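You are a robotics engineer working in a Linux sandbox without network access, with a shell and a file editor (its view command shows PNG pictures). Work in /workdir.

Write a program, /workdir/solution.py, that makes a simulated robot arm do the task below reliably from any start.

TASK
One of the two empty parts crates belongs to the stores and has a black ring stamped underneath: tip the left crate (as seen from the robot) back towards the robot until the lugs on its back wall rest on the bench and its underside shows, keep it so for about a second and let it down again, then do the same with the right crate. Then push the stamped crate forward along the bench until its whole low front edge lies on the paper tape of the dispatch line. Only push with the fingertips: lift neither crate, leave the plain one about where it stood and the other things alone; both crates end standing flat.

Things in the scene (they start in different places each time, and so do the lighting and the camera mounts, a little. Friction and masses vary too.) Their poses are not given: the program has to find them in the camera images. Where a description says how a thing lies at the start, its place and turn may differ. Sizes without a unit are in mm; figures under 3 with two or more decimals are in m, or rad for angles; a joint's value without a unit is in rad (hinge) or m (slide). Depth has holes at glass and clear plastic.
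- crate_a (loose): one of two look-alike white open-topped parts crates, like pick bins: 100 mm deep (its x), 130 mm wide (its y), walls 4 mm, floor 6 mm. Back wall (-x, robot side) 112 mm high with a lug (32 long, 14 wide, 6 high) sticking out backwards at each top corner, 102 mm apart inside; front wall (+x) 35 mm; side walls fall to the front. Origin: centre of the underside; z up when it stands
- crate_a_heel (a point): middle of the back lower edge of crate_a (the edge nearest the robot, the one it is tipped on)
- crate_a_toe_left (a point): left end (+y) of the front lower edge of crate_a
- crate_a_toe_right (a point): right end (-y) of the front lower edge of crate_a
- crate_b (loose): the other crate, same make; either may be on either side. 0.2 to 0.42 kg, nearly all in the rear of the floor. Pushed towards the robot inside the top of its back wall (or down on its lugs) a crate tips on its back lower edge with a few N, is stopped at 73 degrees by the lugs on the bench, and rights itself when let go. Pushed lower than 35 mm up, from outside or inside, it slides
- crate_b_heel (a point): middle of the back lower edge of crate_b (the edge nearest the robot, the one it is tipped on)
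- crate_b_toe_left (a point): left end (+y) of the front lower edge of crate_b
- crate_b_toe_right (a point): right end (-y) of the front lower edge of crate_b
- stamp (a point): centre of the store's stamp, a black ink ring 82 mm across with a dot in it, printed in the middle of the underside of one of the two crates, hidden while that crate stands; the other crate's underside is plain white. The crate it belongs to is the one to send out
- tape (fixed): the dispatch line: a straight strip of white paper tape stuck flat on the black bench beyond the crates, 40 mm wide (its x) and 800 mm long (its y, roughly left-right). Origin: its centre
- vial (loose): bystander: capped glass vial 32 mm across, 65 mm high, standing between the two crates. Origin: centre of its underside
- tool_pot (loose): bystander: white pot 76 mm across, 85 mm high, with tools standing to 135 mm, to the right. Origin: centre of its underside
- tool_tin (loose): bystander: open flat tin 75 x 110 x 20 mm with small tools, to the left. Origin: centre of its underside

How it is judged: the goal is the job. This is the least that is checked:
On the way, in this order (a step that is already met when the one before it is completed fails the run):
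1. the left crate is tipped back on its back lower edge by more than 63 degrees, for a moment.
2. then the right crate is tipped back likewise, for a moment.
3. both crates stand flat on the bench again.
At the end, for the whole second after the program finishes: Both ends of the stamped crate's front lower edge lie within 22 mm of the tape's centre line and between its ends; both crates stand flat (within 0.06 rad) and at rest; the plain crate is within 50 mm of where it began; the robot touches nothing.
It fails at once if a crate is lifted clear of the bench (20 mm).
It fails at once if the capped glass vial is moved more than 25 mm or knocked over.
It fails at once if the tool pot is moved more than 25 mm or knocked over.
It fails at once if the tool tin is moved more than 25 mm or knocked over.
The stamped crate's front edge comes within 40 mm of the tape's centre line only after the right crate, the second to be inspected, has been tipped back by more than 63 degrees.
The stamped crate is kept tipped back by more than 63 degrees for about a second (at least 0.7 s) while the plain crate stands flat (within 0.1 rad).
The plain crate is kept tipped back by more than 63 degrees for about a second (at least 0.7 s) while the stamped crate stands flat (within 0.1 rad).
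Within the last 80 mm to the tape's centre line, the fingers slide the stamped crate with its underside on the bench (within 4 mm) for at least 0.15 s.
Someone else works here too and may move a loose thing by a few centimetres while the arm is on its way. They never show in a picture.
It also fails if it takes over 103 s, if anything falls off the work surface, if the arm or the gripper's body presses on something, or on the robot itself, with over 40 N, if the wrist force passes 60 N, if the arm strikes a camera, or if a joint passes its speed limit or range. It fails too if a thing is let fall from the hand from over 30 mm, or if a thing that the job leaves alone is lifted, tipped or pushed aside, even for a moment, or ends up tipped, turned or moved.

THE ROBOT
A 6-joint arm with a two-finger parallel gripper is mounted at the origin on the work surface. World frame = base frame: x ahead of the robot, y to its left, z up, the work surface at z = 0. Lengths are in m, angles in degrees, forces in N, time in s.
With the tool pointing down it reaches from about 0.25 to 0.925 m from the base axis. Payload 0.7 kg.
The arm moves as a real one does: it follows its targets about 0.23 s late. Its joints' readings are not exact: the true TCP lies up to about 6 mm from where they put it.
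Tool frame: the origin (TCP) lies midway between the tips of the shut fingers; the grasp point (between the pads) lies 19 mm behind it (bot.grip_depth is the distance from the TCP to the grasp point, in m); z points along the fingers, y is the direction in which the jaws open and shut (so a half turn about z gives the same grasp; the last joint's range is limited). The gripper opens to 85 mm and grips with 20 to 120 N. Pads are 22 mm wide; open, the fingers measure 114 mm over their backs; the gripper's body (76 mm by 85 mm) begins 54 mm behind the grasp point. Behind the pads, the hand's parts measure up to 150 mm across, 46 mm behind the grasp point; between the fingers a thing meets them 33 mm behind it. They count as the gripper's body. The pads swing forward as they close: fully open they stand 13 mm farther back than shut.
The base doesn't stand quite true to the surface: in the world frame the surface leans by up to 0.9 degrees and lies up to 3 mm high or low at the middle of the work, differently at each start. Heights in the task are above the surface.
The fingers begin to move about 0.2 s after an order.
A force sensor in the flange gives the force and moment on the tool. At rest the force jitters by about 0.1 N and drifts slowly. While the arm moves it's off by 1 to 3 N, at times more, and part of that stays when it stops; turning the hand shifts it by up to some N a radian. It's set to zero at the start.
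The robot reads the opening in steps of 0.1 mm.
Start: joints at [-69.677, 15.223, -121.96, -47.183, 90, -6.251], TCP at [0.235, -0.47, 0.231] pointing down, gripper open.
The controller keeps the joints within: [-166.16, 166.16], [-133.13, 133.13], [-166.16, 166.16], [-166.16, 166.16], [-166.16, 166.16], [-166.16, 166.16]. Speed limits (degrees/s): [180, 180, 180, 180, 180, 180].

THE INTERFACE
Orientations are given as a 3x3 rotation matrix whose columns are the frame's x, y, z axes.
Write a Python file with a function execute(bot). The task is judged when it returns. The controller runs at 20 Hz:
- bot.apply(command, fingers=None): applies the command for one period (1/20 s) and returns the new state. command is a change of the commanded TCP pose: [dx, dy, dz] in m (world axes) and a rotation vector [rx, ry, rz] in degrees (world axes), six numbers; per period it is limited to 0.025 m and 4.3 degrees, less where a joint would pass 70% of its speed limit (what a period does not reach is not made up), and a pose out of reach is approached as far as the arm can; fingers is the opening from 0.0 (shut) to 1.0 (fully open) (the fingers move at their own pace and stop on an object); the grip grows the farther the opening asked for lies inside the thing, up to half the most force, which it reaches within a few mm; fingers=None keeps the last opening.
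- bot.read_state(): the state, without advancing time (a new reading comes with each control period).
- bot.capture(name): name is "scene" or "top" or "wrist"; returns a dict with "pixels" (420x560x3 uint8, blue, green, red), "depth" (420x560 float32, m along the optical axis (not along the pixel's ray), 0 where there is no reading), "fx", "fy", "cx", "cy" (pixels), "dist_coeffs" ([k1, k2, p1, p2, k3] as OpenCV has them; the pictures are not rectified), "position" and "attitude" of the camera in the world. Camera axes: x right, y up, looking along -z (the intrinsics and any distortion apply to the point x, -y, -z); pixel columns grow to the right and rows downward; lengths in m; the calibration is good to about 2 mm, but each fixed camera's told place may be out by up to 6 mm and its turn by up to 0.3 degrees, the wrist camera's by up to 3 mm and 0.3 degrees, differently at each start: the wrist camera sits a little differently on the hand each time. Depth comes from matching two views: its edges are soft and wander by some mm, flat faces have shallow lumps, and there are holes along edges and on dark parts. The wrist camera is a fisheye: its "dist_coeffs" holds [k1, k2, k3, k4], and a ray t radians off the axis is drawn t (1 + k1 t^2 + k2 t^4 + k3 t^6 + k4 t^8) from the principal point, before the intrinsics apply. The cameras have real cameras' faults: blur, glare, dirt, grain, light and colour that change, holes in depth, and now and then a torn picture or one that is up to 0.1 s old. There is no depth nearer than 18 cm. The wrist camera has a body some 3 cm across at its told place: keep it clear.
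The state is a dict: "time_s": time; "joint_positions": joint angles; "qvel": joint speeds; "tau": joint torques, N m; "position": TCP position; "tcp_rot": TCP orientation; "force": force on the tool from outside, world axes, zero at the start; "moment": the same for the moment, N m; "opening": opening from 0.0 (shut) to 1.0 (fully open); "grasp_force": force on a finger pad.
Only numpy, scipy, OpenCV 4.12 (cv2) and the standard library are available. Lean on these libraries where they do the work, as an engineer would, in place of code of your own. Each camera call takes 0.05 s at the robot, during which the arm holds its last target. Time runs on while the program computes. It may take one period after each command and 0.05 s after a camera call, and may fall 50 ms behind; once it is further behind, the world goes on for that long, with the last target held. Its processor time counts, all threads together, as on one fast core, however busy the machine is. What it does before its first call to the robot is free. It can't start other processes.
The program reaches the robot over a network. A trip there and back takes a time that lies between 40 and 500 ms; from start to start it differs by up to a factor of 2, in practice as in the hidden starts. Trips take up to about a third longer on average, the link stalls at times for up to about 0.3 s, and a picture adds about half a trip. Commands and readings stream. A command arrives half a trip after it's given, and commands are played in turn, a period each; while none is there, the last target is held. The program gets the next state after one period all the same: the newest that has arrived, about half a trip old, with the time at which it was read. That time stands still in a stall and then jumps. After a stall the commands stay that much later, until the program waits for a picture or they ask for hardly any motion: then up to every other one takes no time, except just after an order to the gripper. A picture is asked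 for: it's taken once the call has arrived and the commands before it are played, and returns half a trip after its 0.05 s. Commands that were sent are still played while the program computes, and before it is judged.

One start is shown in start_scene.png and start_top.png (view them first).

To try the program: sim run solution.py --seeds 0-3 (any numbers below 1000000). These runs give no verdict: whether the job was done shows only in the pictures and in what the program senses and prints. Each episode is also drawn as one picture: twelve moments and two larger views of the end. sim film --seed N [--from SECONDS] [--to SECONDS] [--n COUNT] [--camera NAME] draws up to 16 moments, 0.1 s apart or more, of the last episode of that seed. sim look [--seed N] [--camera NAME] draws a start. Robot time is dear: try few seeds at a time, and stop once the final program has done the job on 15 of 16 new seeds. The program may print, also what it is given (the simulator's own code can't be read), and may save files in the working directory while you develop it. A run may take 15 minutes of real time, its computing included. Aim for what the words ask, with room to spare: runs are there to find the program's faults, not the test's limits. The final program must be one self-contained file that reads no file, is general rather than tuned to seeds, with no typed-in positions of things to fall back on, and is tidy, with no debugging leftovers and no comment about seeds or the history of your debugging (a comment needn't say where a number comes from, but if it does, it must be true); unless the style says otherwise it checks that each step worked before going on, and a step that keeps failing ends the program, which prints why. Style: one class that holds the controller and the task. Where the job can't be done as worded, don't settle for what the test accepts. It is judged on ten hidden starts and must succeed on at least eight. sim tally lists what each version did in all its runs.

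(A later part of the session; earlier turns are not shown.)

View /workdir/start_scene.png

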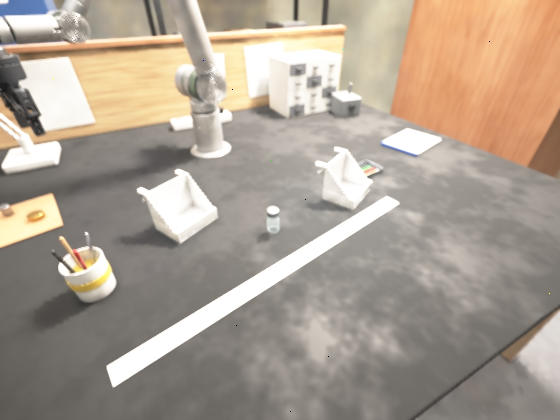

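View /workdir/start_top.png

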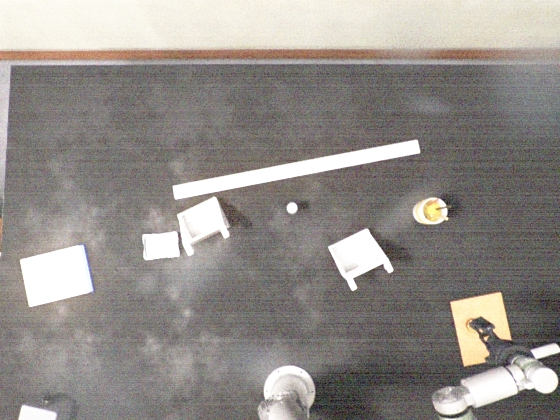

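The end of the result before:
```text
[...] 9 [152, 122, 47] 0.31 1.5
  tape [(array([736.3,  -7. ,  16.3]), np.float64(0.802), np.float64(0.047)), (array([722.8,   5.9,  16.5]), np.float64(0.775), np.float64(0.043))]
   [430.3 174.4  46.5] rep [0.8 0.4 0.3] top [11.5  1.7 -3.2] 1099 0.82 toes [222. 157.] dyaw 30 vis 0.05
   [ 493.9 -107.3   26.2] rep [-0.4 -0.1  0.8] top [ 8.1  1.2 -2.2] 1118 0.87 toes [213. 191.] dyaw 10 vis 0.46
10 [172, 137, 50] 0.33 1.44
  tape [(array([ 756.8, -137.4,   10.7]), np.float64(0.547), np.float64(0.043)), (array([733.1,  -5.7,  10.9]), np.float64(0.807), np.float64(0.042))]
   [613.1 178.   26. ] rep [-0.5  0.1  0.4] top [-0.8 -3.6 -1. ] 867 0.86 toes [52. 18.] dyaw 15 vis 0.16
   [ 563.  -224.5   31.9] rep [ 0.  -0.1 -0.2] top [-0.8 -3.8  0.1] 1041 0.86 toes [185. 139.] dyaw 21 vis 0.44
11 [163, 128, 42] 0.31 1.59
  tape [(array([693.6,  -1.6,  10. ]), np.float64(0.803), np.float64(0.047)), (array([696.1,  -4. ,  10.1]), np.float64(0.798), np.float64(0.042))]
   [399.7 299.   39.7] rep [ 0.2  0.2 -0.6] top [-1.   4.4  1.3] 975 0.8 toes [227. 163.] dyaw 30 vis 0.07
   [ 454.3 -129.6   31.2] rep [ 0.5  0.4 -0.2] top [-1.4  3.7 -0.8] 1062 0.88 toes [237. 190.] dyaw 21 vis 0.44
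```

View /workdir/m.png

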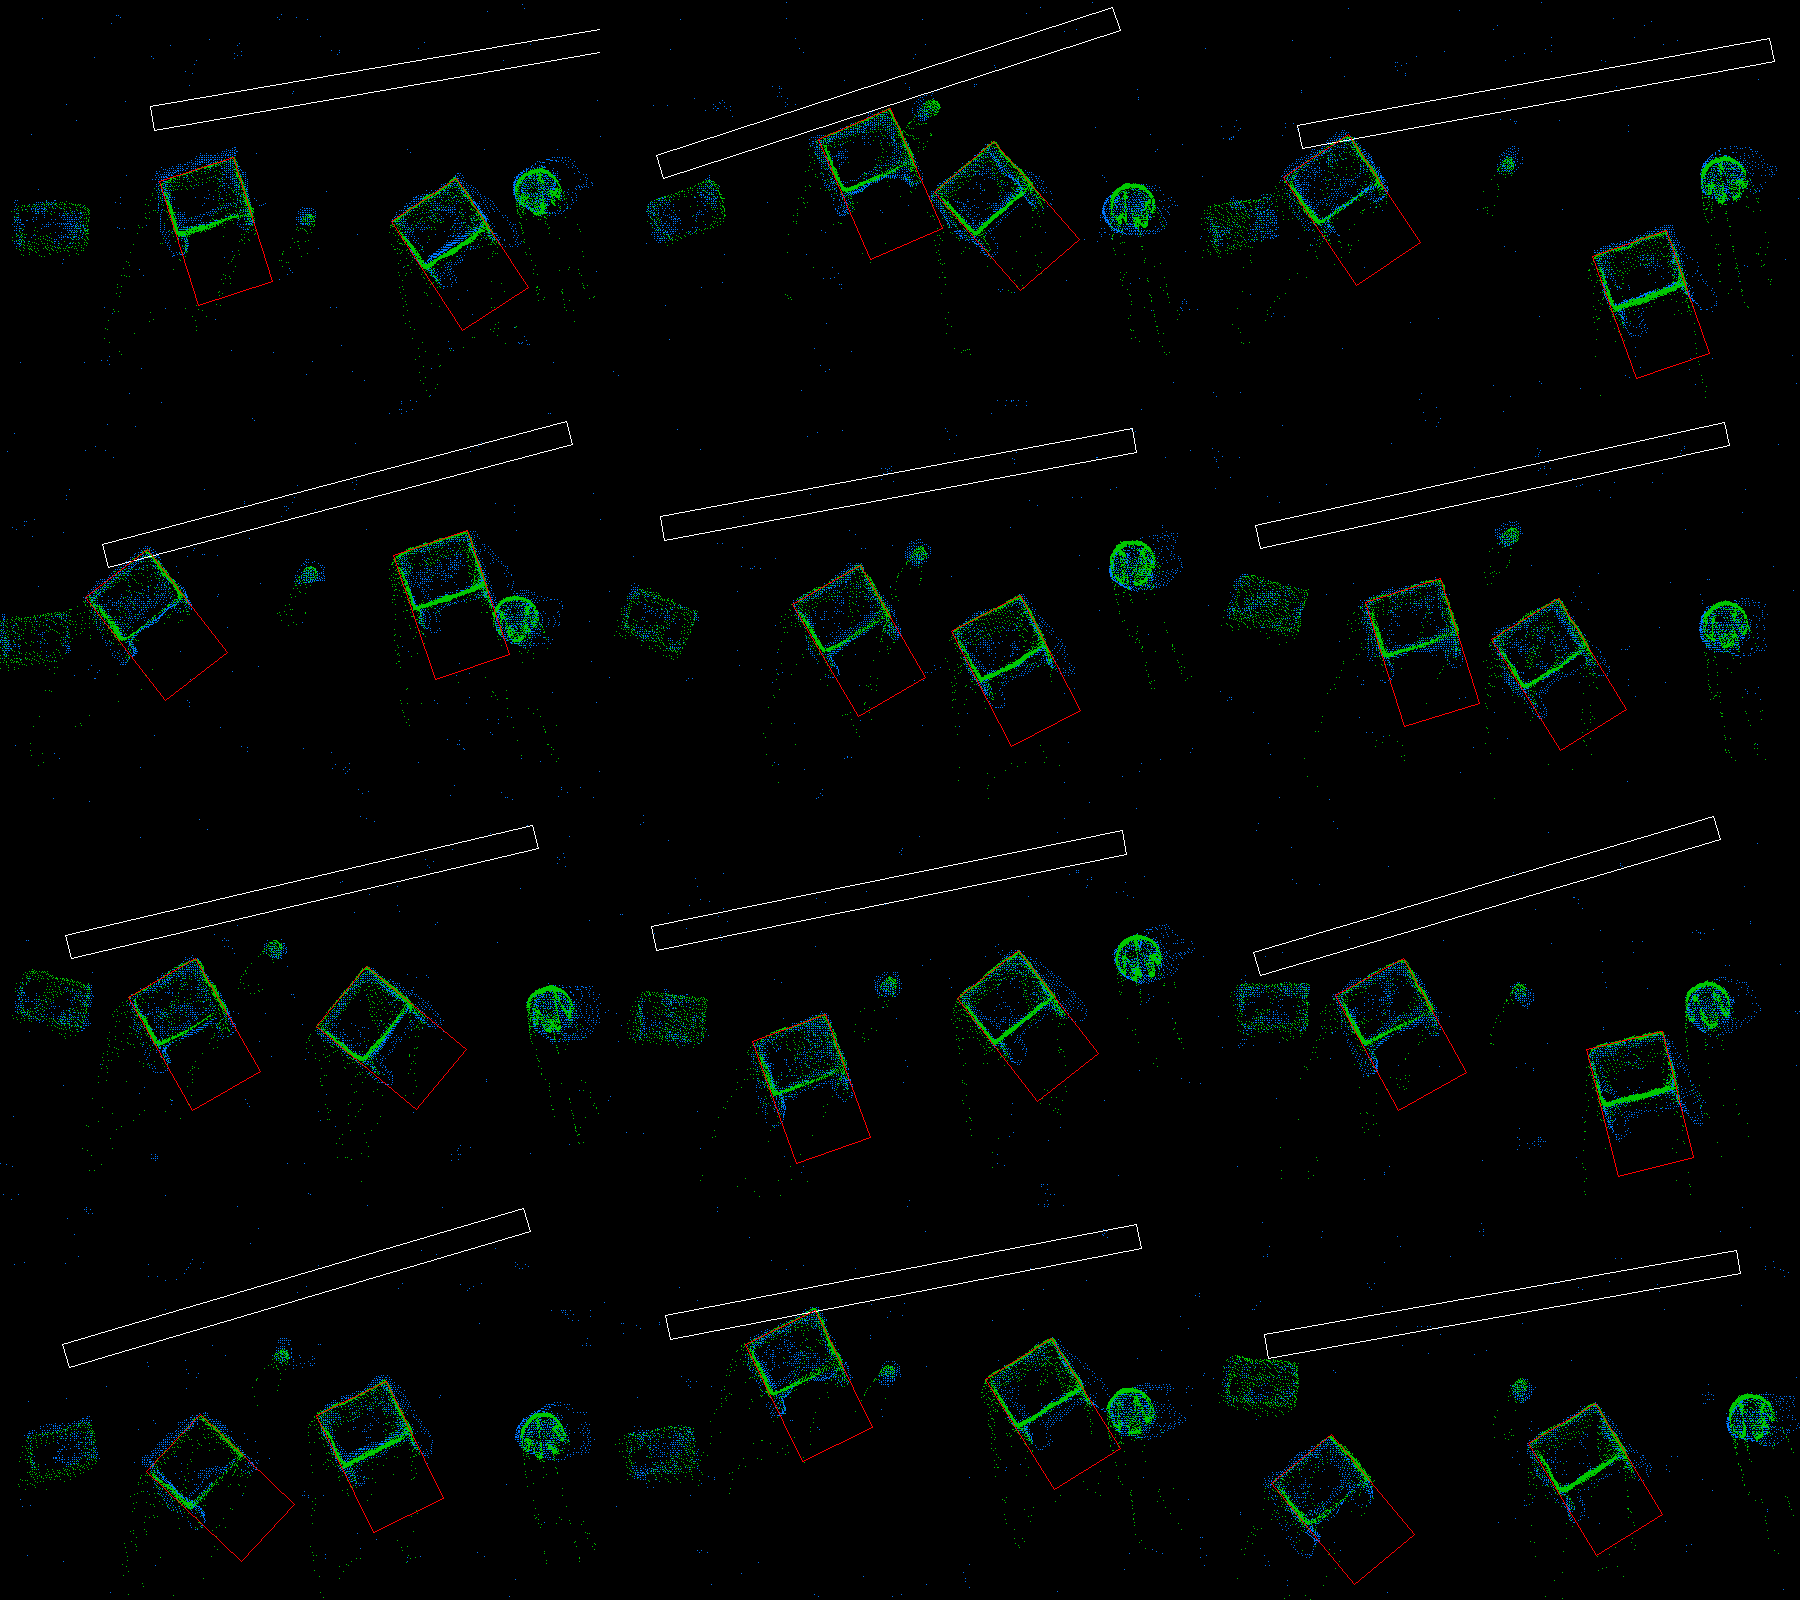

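```bash
cd /workdir; cat per.py > exp.py; cat >> exp.py <<'E'
import pickle,os
class X(P):
    def __init__(s,bot):
        super().__init__(); s.bot=bot; s.state=bot.read_state(); R=s.state['tcp_rot']
        s.pose=np.r_[s.state['position'],np.arctan2(R[1][0],R[0][0])]; s.log=[]; s.caps=[]; s.tag=''
    def step(s,pose,fingers=None):
        d=pose-s.pose; s.state=s.bot.apply([*d[:3],0,0,np.degrees(d[3])],fingers); s.pose=pose.copy()
        s.log.append((s.tag,s.state['time_s'],pose.copy(),s.state['position'],s.state['force'],s.state['qvel'],s.state['opening']))
    def follow(s,path,speed):
        path=np.vstack([s.pose,path]); L=np.r_[0,np.cumsum(np.linalg.norm(np.diff(path,axis=0)*[1,1,1,.25],axis=1))]
        n=int(L[-1]/speed*20)+7; k=np.arange(n)+.5; v=np.minimum(1,np.minimum(k,n-k)/6)
        for a in np.cumsum(v)/v.sum()*L[-1]: s.step(np.array([np.interp(a,L,c) for c in path.T]))
    def wait(s,n,f=None):
        for _ in range(n): s.step(s.pose,f)
    def look(s,n):
        c=s.bot.capture(n); c['name']=n; c['tag']=s.tag; c['pose']=s.pose.copy(); s.caps.append(c); return s.view(n,c)
    def run(s):
        V=[s.look('scene'),s.look('top')]
        C=sorted([s.fit(V[0],p)[0] for p,_ in s.search(V)[:2]],key=lambda p:-p[1])
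        f=lambda x: np.r_[x[:2]*1000,np.degrees(x[2:])].round(1)
        for c in C:
            def at(c,u,z): return np.array([c[0]+(u-.05)*np.cos(c[2]),c[1]+(u-.05)*np.sin(c[2]),z,c[2]])
            s.tag='hover'; s.wait(1,.75); s.follow([at(c,.02,.19)],.3); s.wait(12)
            w=s.look('wrist'); v=s.look('scene'); cs=s.fit(v,c); cw=s.fit(w,cs[0]); print('was',f(c),'scene',f(cs[0]),'wrist',f(cw[0]),cw[1:],w.plane,v.plane)
            c=cw[0]; z0=w.plane@[c[0],c[1],1]; r=.092
            arc=lambda a: at(c,.004*np.cos(a)-r*np.sin(a)+.011,z0+r*np.cos(a)+.004*np.sin(a))
            s.tag='in'; s.wait(1,0.); s.follow([at(c,.045,.15)],.1); s.wait(8); s.follow([at(c,.04,z0+r)],.1); s.wait(8); s.look('scene')
            s.tag='tip'; s.follow([arc(a) for a in np.radians(np.arange(0,66,1.))],.05); s.wait(10)
            v=s.look('scene'); print('65:',f(s.fit(v,cs[0],np.radians(65))[0]))
            s.tag='seek'; s.wait(3); f0=s.state['force'][2]; a=65.
            while a<82 and s.state['force'][2]-f0<5: a+=.1; s.step(arc(np.radians(a)))
            s.tag='hold'; s.wait(12); print('contact',a,s.state['force'][2]-f0)
            for _ in range(2): v=s.look('scene')
            print('73:',f(s.fit(v,cs[0],np.radians(73))[0]))
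            s.tag='down'; s.follow([arc(a) for a in np.radians(np.arange(a,0,-1.))]+[at(c,.04,z0+r)],.05)
            s.tag='up'; s.follow([at(c,.04,.19)],.15); s.wait(5); print('after',f(s.fit(s.look('scene'),cs[0])[0]))
        pickle.dump((s.log,s.caps),open(f'data/e_{int(s.caps[0]["position"][0]*1e4)}.pkl','wb'))
def execute(bot): X(bot).run()
E
sim run exp.py --seeds 6-7; ls data pics
```

```text
seed 6: ran (46.51 s, 0.36 s of it while the program computed)
  peaks (forces smoothed over 0.04 s; joint_speed as a share of its limit): {'wrist_N': 20.59, 'joint_speed': 0.27}
  printed:
    was [530.1 204.3  29. ] scene [530.1 204.9  30.1] wrist [525.2 204.9  30.7] (np.int64(870), np.float64(0.8978328173374613)) [-0.02600545 -0.00128965  0.01635364] [-0.00918037  0.00261296  0.00867157]
    65: [529.1 202.1  28.5  62.9]
    contact 76.29999999999936 17.1686853519266
    73: [530.9 203.7  29.5  75.4]
    after [528.6 204.3  30.7]
    was [ 510.7 -106.6   50.9] scene [ 511.  -106.6   50.8] wrist [ 505.3 -105.3   51. ] (np.int64(889), np.float64(0.8997975708502024)) [-0.02589169  0.00423436  0.01562395] [-0.00948667  0.002916    0.00898458]
    65: [ 508.8 -109.2   50.9   62. ]
    contact 76.99999999999932 17.9453393962762
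    73: [ 507.8 -110.1   51.3   72.6]
    after [ 509.2 -109.4   50.6]
seed 7: ran (44.38 s, 0.33 s of it while the program computed)
  peaks (forces smoothed over 0.04 s; joint_speed as a share of its limit): {'wrist_N': 17.25, 'joint_speed': 0.25}
  printed:
    was [442.6 168.   20.6] scene [442.7 167.8  19.9] wrist [436.8 168.5  21.3] (np.int64(852), np.float64(0.86497461928934)) [-0.00867147  0.00642208  0.00227154] [0.00302978 0.01307191 0.00240319]
    65: [440.3 166.4  19.8  62.6]
    contact 75.89999999999938 15.910013924949313
    73: [443.  167.6  20.4  74.2]
    after [437.1 165.6  16.6]
    was [ 538.8 -176.9   38. ] scene [ 539.4 -176.7   37.9] wrist [ 534.5 -175.9   38.5] (np.int64(850), np.float64(0.8900523560209425)) [-0.00817847  0.01286445  0.00223208] [0.00326755 0.01307444 0.00222452]
    65: [ 536.4 -178.6   37.7   62.2]
    contact 76.09999999999937 12.714982136367862
    73: [ 536.2 -179.3   37.1   72.4]
    after [ 536.9 -178.3   37.2]
seed 6 drawn, picture: /workdir/pics/film_14_6.png
seed 7 drawn, picture: /workdir/pics/film_14_7.png
2 run
data:
e_10672.pkl
e_10835.pkl
s0.pkl
s1.pkl
s10.pkl
s11.pkl
s2.pkl
s3.pkl
s4.pkl
s5.pkl
s6.pkl
s7.pkl
s8.pkl
s9.pkl

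pics:
film_14_6.png
film_14_7.png
look_1.png
look_2.png
look_3.png
look_4.png
look_5.png
```

View /workdir/pics/film_14_6.png

```bash
cd /workdir; cat > t2.py <<'E'
import pickle,cv2,numpy as np
np.set_printoptions(precision=1,suppress=True,linewidth=150)
rows=[]
for f in ('e_10835','e_10672'):
    log,caps=pickle.load(open(f'data/{f}.pkl','rb'))
    if f=='e_10835':
      for i,l in enumerate(log[:480]):
        if i%6==0 or (l[0] in('seek','hold') and l[4][2]>1.5) or log[min(i+3,479)][0]!=l[0]: print(l[0],round(l[1],2),l[2][:3]*1000,(l[3]-l[2][:3])*1000,l[4],round(abs(l[5]).max(),1),round(l[6],2))
    w=[c for c in caps if c['name']=='wrist']; h=[c for c in caps if c['tag']=='hold']
    d=cv2.applyColorMap(np.clip((w[1]['depth']-.18)/.25*255,0,255).astype('u1'),cv2.COLORMAP_TURBO);d[w[1]['depth']==0]=0
    rows.append(np.hstack([w[1]['pixels'],d]+[cv2.resize(c['pixels'][s],(560,420),interpolation=cv2.INTER_CUBIC) for c,s in ((h[0],np.s_[110:230,230:390]),(h[2],np.s_[140:260,120:280]))]))
cv2.imwrite('m.png',np.vstack(rows))
E
python3 t2.py
```

View /workdir/m.png

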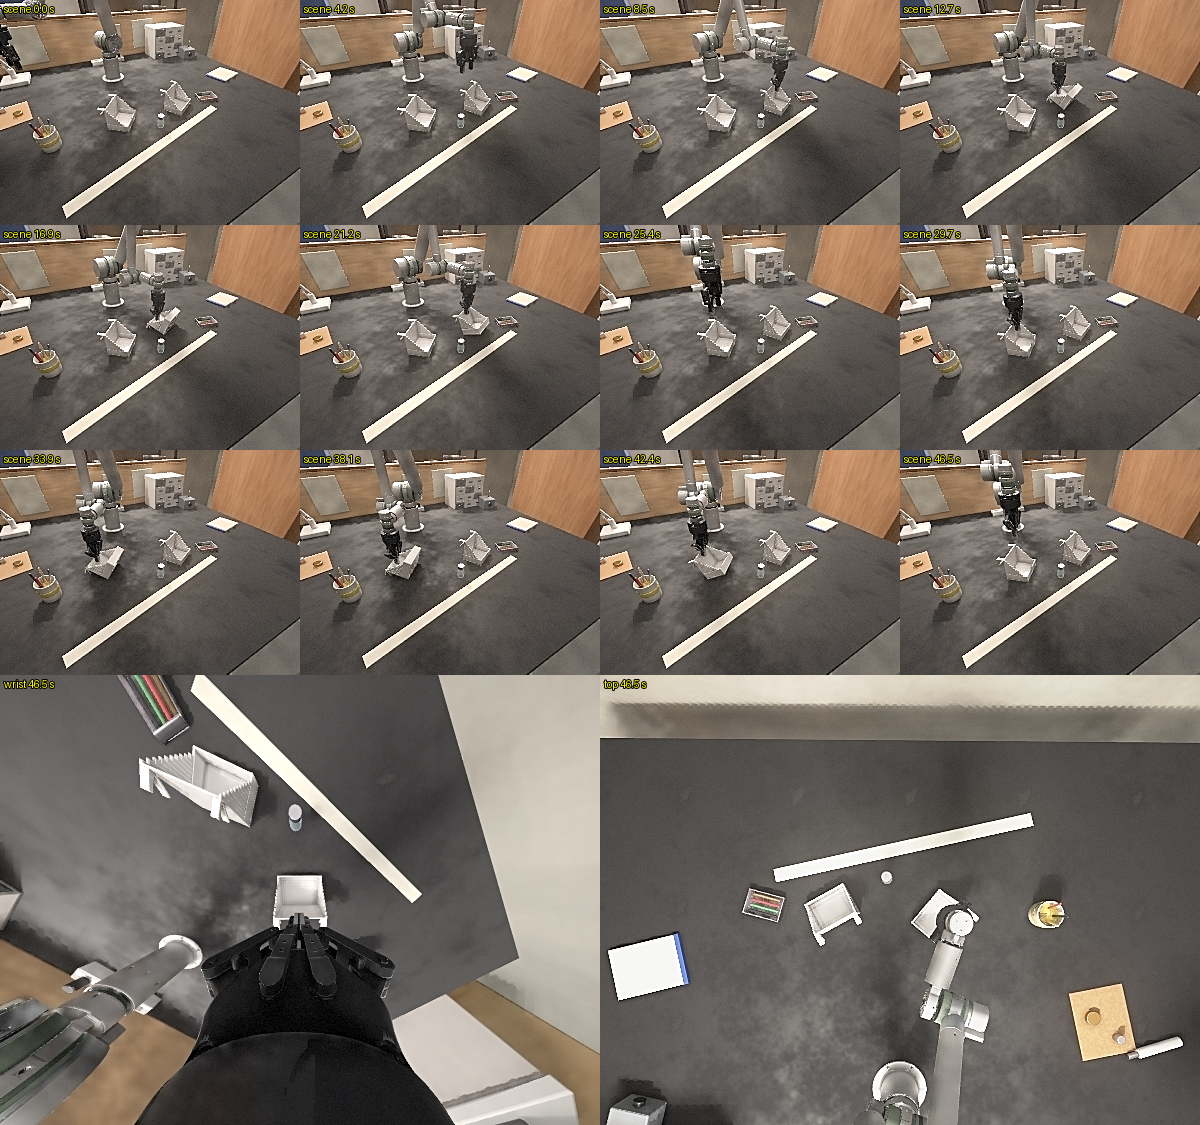

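```text
hover 0.92 [ 234.7 -469.2  230.8] [ 0.  0. -0.] [-0.1  0.1  0.1] 0.1 1.0
hover 1.22 [ 249.4 -433.3  228.6] [-14.7 -35.9   2.2] [0.  0.1 0.1] 0.0 1.0
hover 1.52 [ 278.8 -361.4  224.1] [ -43.3 -107.     7.7] [-0.7 -1.3  0.7] 4.5 0.75
hover 1.82 [ 308.1 -289.5  219.7] [ -53.7 -133.8    9.2] [-1.2 -0.2 -0.4] 21.2 0.75
hover 2.1 [ 337.5 -217.6  215.2] [ -55.6 -140.2    9.9] [-2.   0.5 -0. ] 26.2 0.75
hover 2.42 [ 366.8 -145.7  210.8] [ -53.8 -136.4    9.7] [-2.   0.3 -0.5] 31.5 0.75
hover 2.7 [396.2 -73.8 206.3] [ -55.4 -140.4    9.9] [-3.1  0.5  0.2] 35.4 0.75
hover 2.98 [425.6  -1.9 201.9] [ -56.9 -144.6   11.6] [-4.3 -0.9 -0. ] 37.4 0.75
hover 3.3 [454.9  70.  197.4] [ -58.8 -139.6   10.4] [-4.7 -1.  -0.1] 36.8 0.75
hover 3.61 [484.3 141.9 193. ] [ -58.  -138.4   10.7] [-5.4 -1.9  0.5] 33.6 0.75
hover 3.92 [503.4 188.8 190.1] [ -45.9 -111.9   10.2] [-5.5 -1.1 -0.5] 29.2 0.75
hover 4.2 [503.8 189.8 190. ] [-19.  -46.    6.3] [-5.  -1.7  0.1] 22.8 0.75
hover 4.47 [503.8 189.8 190. ] [-3.4 -7.3  2.8] [-6.  -2.5 -0.1] 7.4 0.75
hover 4.51 [503.8 189.8 190. ] [-2.5 -5.2  2.2] [-6.  -2.8  0.2] 5.3 0.75
hover 4.57 [503.8 189.8 190. ] [-1.6 -3.3  1.7] [-5.8 -2.6  0.4] 3.3 0.75
in 5.47 [506.1 191.5 184.7] [-2.2 -2.   5.8] [-6.3 -2.8  0. ] 0.1 0.75
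in 5.78 [515.8 198.6 162. ] [-11.5  -8.5  25.6] [-6.8 -2.8  0.5] 5.4 0.48
in 6.09 [520.9 202.3 150. ] [-8.  -6.2 18.8] [-6.5 -3.   1.3] 12.3 0.0
in 6.39 [520.9 202.3 150. ] [-1.3 -1.2  2.9] [-6.4 -2.6  0. ] 4.0 0.0
in 6.68 [520.4 202.  143.8] [ 0.5 -0.1  7. ] [-6.3 -2.8  0.1] 0.3 0.0
in 6.98 [518.4 200.8 117.6] [ 3.9  1.5 31.8] [-6.2 -2.7  0.4] 5.9 0.0
in 7.29 [516.7 199.8  96. ] [ 3.5  2.  32.5] [-5.9 -2.4  1. ] 15.6 0.0
in 7.58 [516.6 199.8  94.4] [0.5 1.2 9.3] [-6.2 -3.1  0.1] 10.9 0.0
in 7.69 [516.6 199.8  94.4] [-0.1  1.   4. ] [-5.9 -2.   0.2] 6.0 0.0
in 7.72 [516.6 199.8  94.4] [-0.2  1.   3.3] [-5.8 -2.4  0.7] 5.1 0.0
in 7.74 [516.6 199.8  94.4] [-0.2  1.   2.7] [-5.7 -2.3  0.2] 4.3 0.0
tip 8.18 [515.9 199.4  94.4] [0.7 0.8 0.7] [-6.2 -2.6  0.5] 0.5 0.0
tip 8.49 [505.9 193.4  94.4] [10.3  5.8  0.4] [-5.8 -2.3  0.4] 1.6 0.0
tip 8.79 [493.1 185.8  94.5] [14.8  8.7 -2.6] [-5.8 -2.3  0.1] 7.4 0.0
tip 9.09 [480.3 178.2  93.6] [17.7 10.1  0.9] [-4.3 -2.  -1. ] 7.6 0.0
tip 9.39 [467.7 170.8  90.2] [17.8 10.2  4.4] [-4.3 -2.1 -1.3] 8.3 0.0
tip 9.69 [455.9 163.7  84.6] [17.1  9.8  7.6] [-5.  -1.5 -0.6] 8.2 0.0
tip 9.94 [444.9 157.2  76.8] [18.4 10.3 13.3] [-5.  -1.3 -0.6] 9.5 0.0
tip 10.28 [435.2 151.5  67. ] [14.9  8.3 14.7] [-5.6 -2.5  1.7] 11.1 0.0
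tip 10.48 [427.  146.6  55.6] [15.8  9.  19.5] [-5.4 -1.7  1.7] 12.1 0.0
tip 10.88 [421.8 143.5  45.7] [ 9.4  5.3 16.2] [-6.1 -2.2  1.2] 11.7 0.0
tip 11.18 [421.4 143.3  44.9] [2.9 1.4 5.9] [-5.6 -2.8  0.8] 10.5 0.0
tip 11.38 [421.4 143.3  44.9] [0.6 0.  1.5] [-6.2 -2.7  0.9] 3.7 0.0
tip 11.41 [421.4 143.3  44.9] [ 0.4 -0.   1.2] [-6.3 -2.5  1. ] 3.0 0.0
tip 11.46 [421.4 143.3  44.9] [ 0.3 -0.1  0.9] [-6.2 -2.4  1.2] 2.0 0.0
seek 12.11 [421.2 143.2  44.5] [ 0.3 -0.2  1. ] [-6.1 -2.2  0.9] 0.0 0.0
seek 12.4 [420.9 142.9  43.6] [0.6 0.  1.6] [-6.4 -2.4  1.2] 0.6 0.0
seek 12.69 [420.5 142.7  42.8] [0.7 0.1 2. ] [-6.2 -2.6  1. ] 0.7 0.0
seek 12.98 [420.1 142.5  41.9] [0.8 0.1 2.1] [-5.9 -2.4  0.8] 0.9 0.0
seek 13.32 [419.8 142.3  41. ] [0.7 0.1 2. ] [-5.9 -2.7  0.6] 0.7 0.0
seek 13.61 [419.4 142.1  40.2] [0.7 0.1 2. ] [-5.9 -2.7  0.8] 1.0 0.0
seek 13.91 [419.1 141.9  39.3] [0.7 0.1 2. ] [-6.  -3.   0.9] 0.7 0.0
seek 14.21 [418.8 141.7  38.4] [0.7 0.1 2. ] [-5.9 -2.5  0.7] 0.9 0.0
seek 14.51 [418.5 141.5  37.5] [0.7 0.  2. ] [-6.1 -2.3  0.9] 0.9 0.0
seek 14.59 [418.1 141.3  36.6] [0.9 0.2 2.7] [-6.  -2.3  1. ] 1.0 0.0
seek 15.09 [417.8 141.1  35.7] [0.7 0.1 2.2] [-5.9 -2.6  1.2] 0.7 0.0
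seek 15.4 [417.5 141.   34.8] [0.7 0.1 2.2] [-5.7 -2.3  0.9] 0.8 0.0
seek 15.71 [417.3 140.8  33.9] [0.7 0.  2.2] [-5.9 -2.3  1. ] 0.9 0.0
seek 15.98 [417.  140.6  33. ] [0.7 0.  2.3] [-5.6 -2.4  0.5] 0.7 0.0
seek 16.29 [416.7 140.5  32.1] [0.6 0.  2.3] [-6.  -2.6  0.7] 0.9 0.0
seek 16.57 [416.4 140.3  31.2] [0.6 0.  2.3] [-5.8 -2.4  0.7] 0.7 0.0
seek 16.89 [416.2 140.2  30.3] [0.6 0.  2.3] [-5.7 -2.7  0.7] 0.8 0.0
seek 17.21 [415.9 140.   29.3] [ 0.6 -0.   2.3] [-6.1 -2.5  0.7] 0.7 0.0
seek 17.41 [415.8 139.9  28.7] [0.6 0.  2.3] [-6.2 -2.3  1.9] 1.0 0.0
seek 17.42 [415.7 139.9  28.6] [0.7 0.  2.5] [-6.4 -2.4  2.1] 1.1 0.0
seek 17.46 [415.7 139.9  28.4] [0.7 0.1 2.6] [-6.5 -2.4  3.1] 1.0 0.0
seek 17.55 [415.7 139.8  28.3] [0.8 0.1 2.6] [-7.1 -2.3  5. ] 0.9 -0.0
seek 17.6 [415.6 139.8  28.1] [0.8 0.1 2.7] [-7.8 -2.6  6.3] 1.0 -0.0
hold 17.66 [415.6 139.8  28.1] [0.8 0.1 2.6] [-8.3 -2.5  7.6] 1.1 -0.0
hold 17.72 [415.6 139.8  28.1] [0.8 0.1 2.5] [-8.5 -2.7  8.9] 1.1 -0.0
hold 17.75 [415.6 139.8  28.1] [0.8 0.1 2.5] [-8.7 -2.7  9.5] 1.1 -0.0
hold 17.8 [415.6 139.8  28.1] [0.8 0.1 2.5] [-9.  -2.7 10.7] 1.2 -0.0
hold 17.86 [415.6 139.8  28.1] [0.9 0.1 2.4] [-9.4 -2.7 12. ] 1.2 -0.0
hold 17.91 [415.6 139.8  28.1] [0.9 0.1 2.4] [-10.3  -2.6  13.2] 1.3 -0.0
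hold 17.95 [415.6 139.8  28.1] [0.9 0.1 2.3] [-10.5  -2.6  14.1] 1.3 -0.0
hold 18.0 [415.6 139.8  28.1] [0.9 0.1 2.3] [-11.   -2.8  15.2] 1.1 -0.0
hold 18.04 [415.6 139.8  28.1] [0.9 0.  2.3] [-11.1  -2.9  16.2] 1.2 -0.0
hold 18.12 [415.6 139.8  28.1] [0.9 0.  2.2] [-11.7  -3.1  17.4] 0.7 -0.0
hold 18.16 [415.6 139.8  28.1] [0.9 0.  2.2] [-11.7  -3.2  17.9] 0.6 -0.0
hold 18.21 [415.6 139.8  28.1] [0.9 0.  2.2] [-11.9  -2.9  18.3] 0.4 -0.0
down 19.0 [416.5 140.3  31.2] [ 0.  -0.5 -1. ] [-12.3  -3.   18.6] 0.0 -0.0
down 19.32 [421.1 143.   44.1] [ -4.7  -3.2 -13.8] [-7.6 -1.7 17.5] 3.7 -0.0
down 19.59 [427.7 147.   56.7] [-11.5  -7.2 -20.2] [-6.  -2.7  0.5] 12.7 0.0
down 19.92 [436.  151.9  67.9] [-10.1  -7.8 -14.8] [-5.7 -2.8  0.3] 13.4 0.0
down 20.15 [445.6 157.6  77.4] [-13.9  -9.  -15. ] [-5.1 -2.1  0.7] 12.1 -0.0
down 20.48 [456.5 164.1  84.9] [-16.1  -9.9 -12.1] [-4.9 -1.9  0.2] 7.2 -0.0
down 20.82 [468.3 171.1  90.4] [-19.5 -12.  -10.5] [-5.2 -2.7 -0.3] 10.5 -0.0
down 21.12 [480.7 178.4  93.6] [-20.9 -12.8  -6.7] [-4.6 -3.  -0.3] 9.7 0.0
down 21.42 [493.3 186.   94.5] [-21.7 -13.2  -2.8] [-5.1 -2.2 -0.5] 8.3 0.0
down 21.72 [506.  193.5  94.4] [-21.4 -13.2   1.6] [-5.5 -2.  -0.6] 8.1 0.0
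down 22.01 [515.9 199.4  94.4] [-18.9 -11.8   2. ] [-5.9 -2.4  0.2] 7.5 0.0
down 22.07 [516.4 199.7  94.4] [-17.6 -10.8   1.2] [-6.9 -2.3  0.2] 7.7 0.0
down 22.1 [516.6 199.8  94.4] [-16.5 -10.1   1. ] [-6.7 -2.2  0.1] 8.1 0.0
up 22.3 [516.6 199.8 104.2] [-8.  -5.1 -9.3] [-6.6 -2.3  0. ] 7.6 0.0
up 22.62 [516.6 199.8 145.9] [ -0.9  -0.8 -50.8] [-6.3 -2.6 -0.3] 3.9 0.0
up 22.89 [516.6 199.8 184.5] [ -0.7  -0.6 -73.9] [-5.9 -2.1 -0.3] 19.4 0.0
up 23.22 [516.6 199.8 190. ] [  0.2  -0.3 -33.8] [-6.  -2.9  0.3] 24.3 0.0
up 23.27 [516.6 199.8 190. ] [  0.3  -0.2 -26.8] [-5.8 -2.5 -0.6] 22.6 0.0
up 23.29 [516.6 199.8 190. ] [  0.3  -0.2 -23.6] [-5.9 -2.6 -0.6] 21.5 0.0
hover 23.83 [515.8 189.  190. ] [ 0.8 10.4 -0.2] [-6.1 -2.6 -0.3] 0.4 0.0
hover 24.13 [510.1 113.8 190. ] [ 7.  84.6  1.7] [-5.6 -1.7  0.5] 10.8 0.2
hover 24.43 [503.7  27.8 190. ] [ 10.4 122.1   1.5] [-6.2 -1.8 -0.4] 40.2 0.72
hover 24.74 [497.2 -58.2 190. ] [ 11.5 122.8   1.7] [-7.  -2.7 -0. ] 48.1 0.75
hover 25.04 [ 492.1 -125.1  190. ] [ 10.5 103.8   1.7] [-6.6 -3.2  0.2] 49.1 0.75
hover 25.32 [ 491.8 -129.8  190. ] [ 2.7 33.6  2.3] [-6.1 -4.9  0.7] 33.8 0.75
hover 25.6 [ 491.8 -129.8  190. ] [0.4 4.4 2.9] [-6.  -4.1  0.1] 5.5 0.75
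hover 25.69 [ 491.8 -129.8  190. ] [0.2 2.3 2. ] [-6.1 -3.8  0.1] 2.5 0.75
hover 25.74 [ 491.8 -129.8  190. ] [0.2 1.7 1.6] [-6.3 -3.6  0.1] 1.6 0.75
in 26.52 [ 492.6 -128.3  187. ] [-0.7 -1.8  3.5] [-6.2 -3.9  0.1] 0.1 0.75
in 26.79 [ 498.  -117.4  166. ] [ -6.2 -12.7  23.6] [-6.2 -3.6  1. ] 2.0 0.61
in 27.12 [ 502.1 -109.3  150.3] [ -4.9 -14.8  24.7] [-6.1 -3.7  0.2] 13.7 0.04
in 27.42 [ 502.1 -109.2  150. ] [-1.  -2.9  4.7] [-6.3 -3.6  0. ] 7.0 0.0
```

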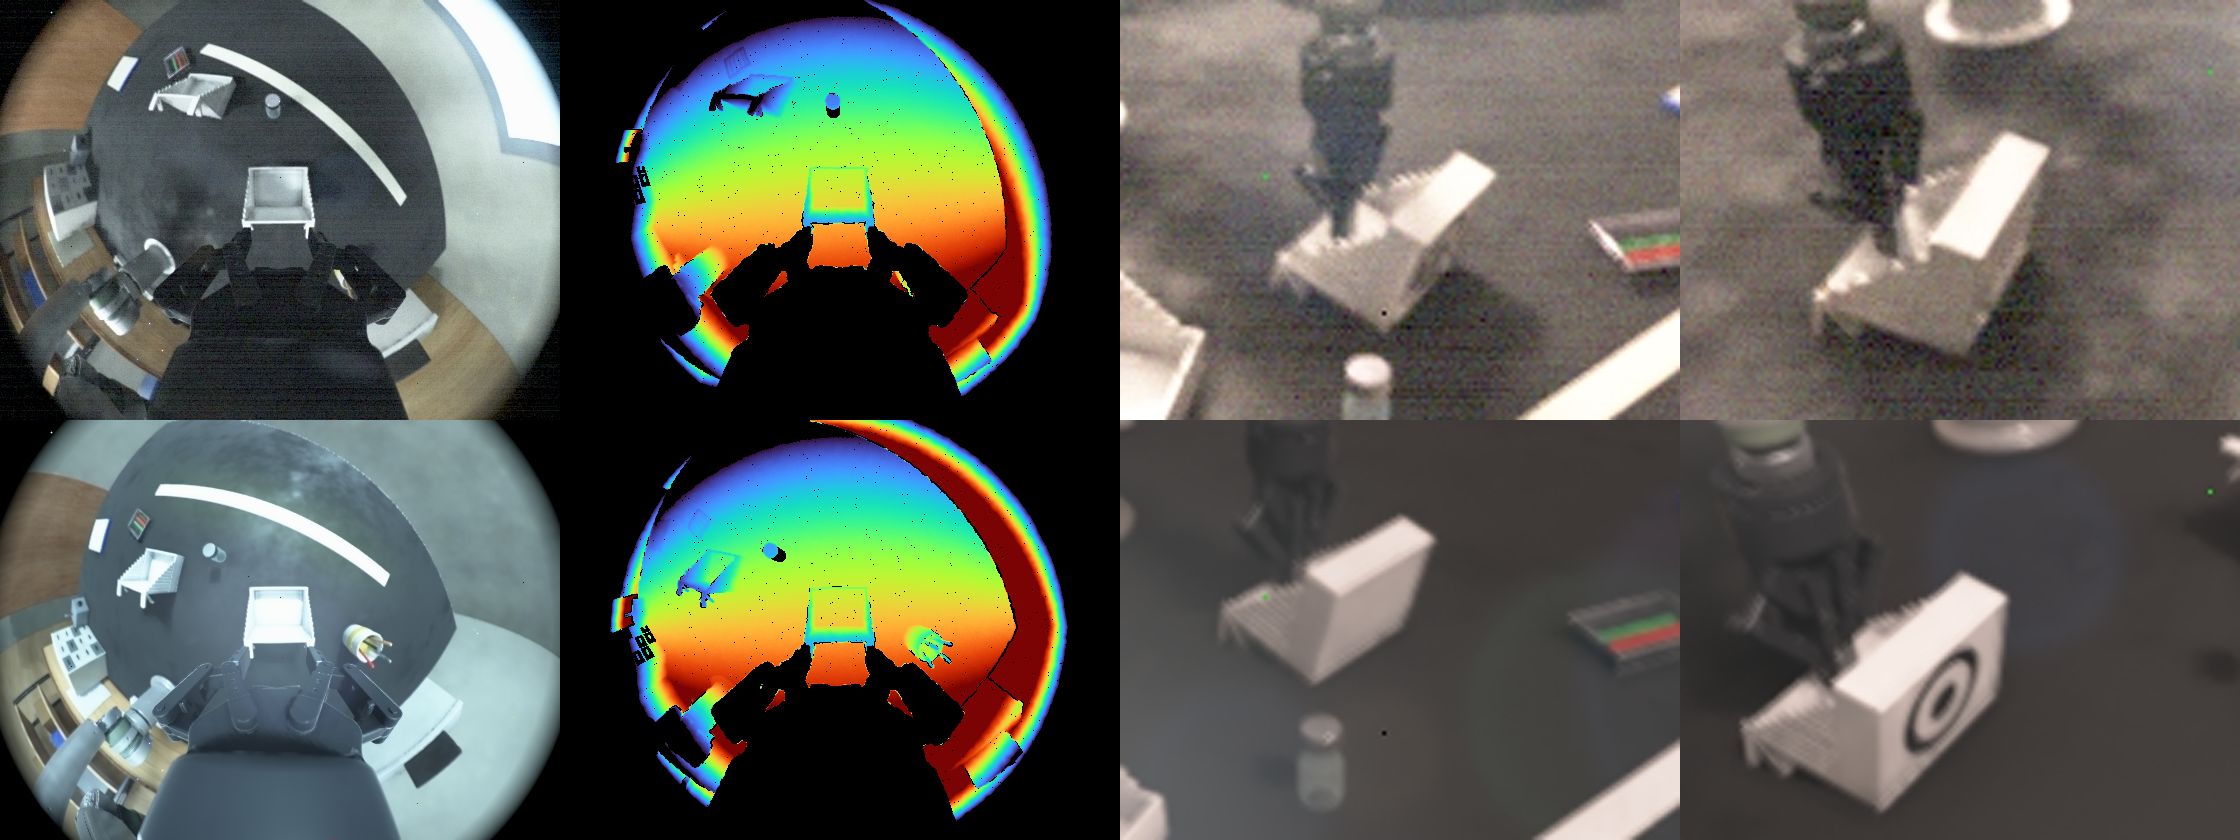

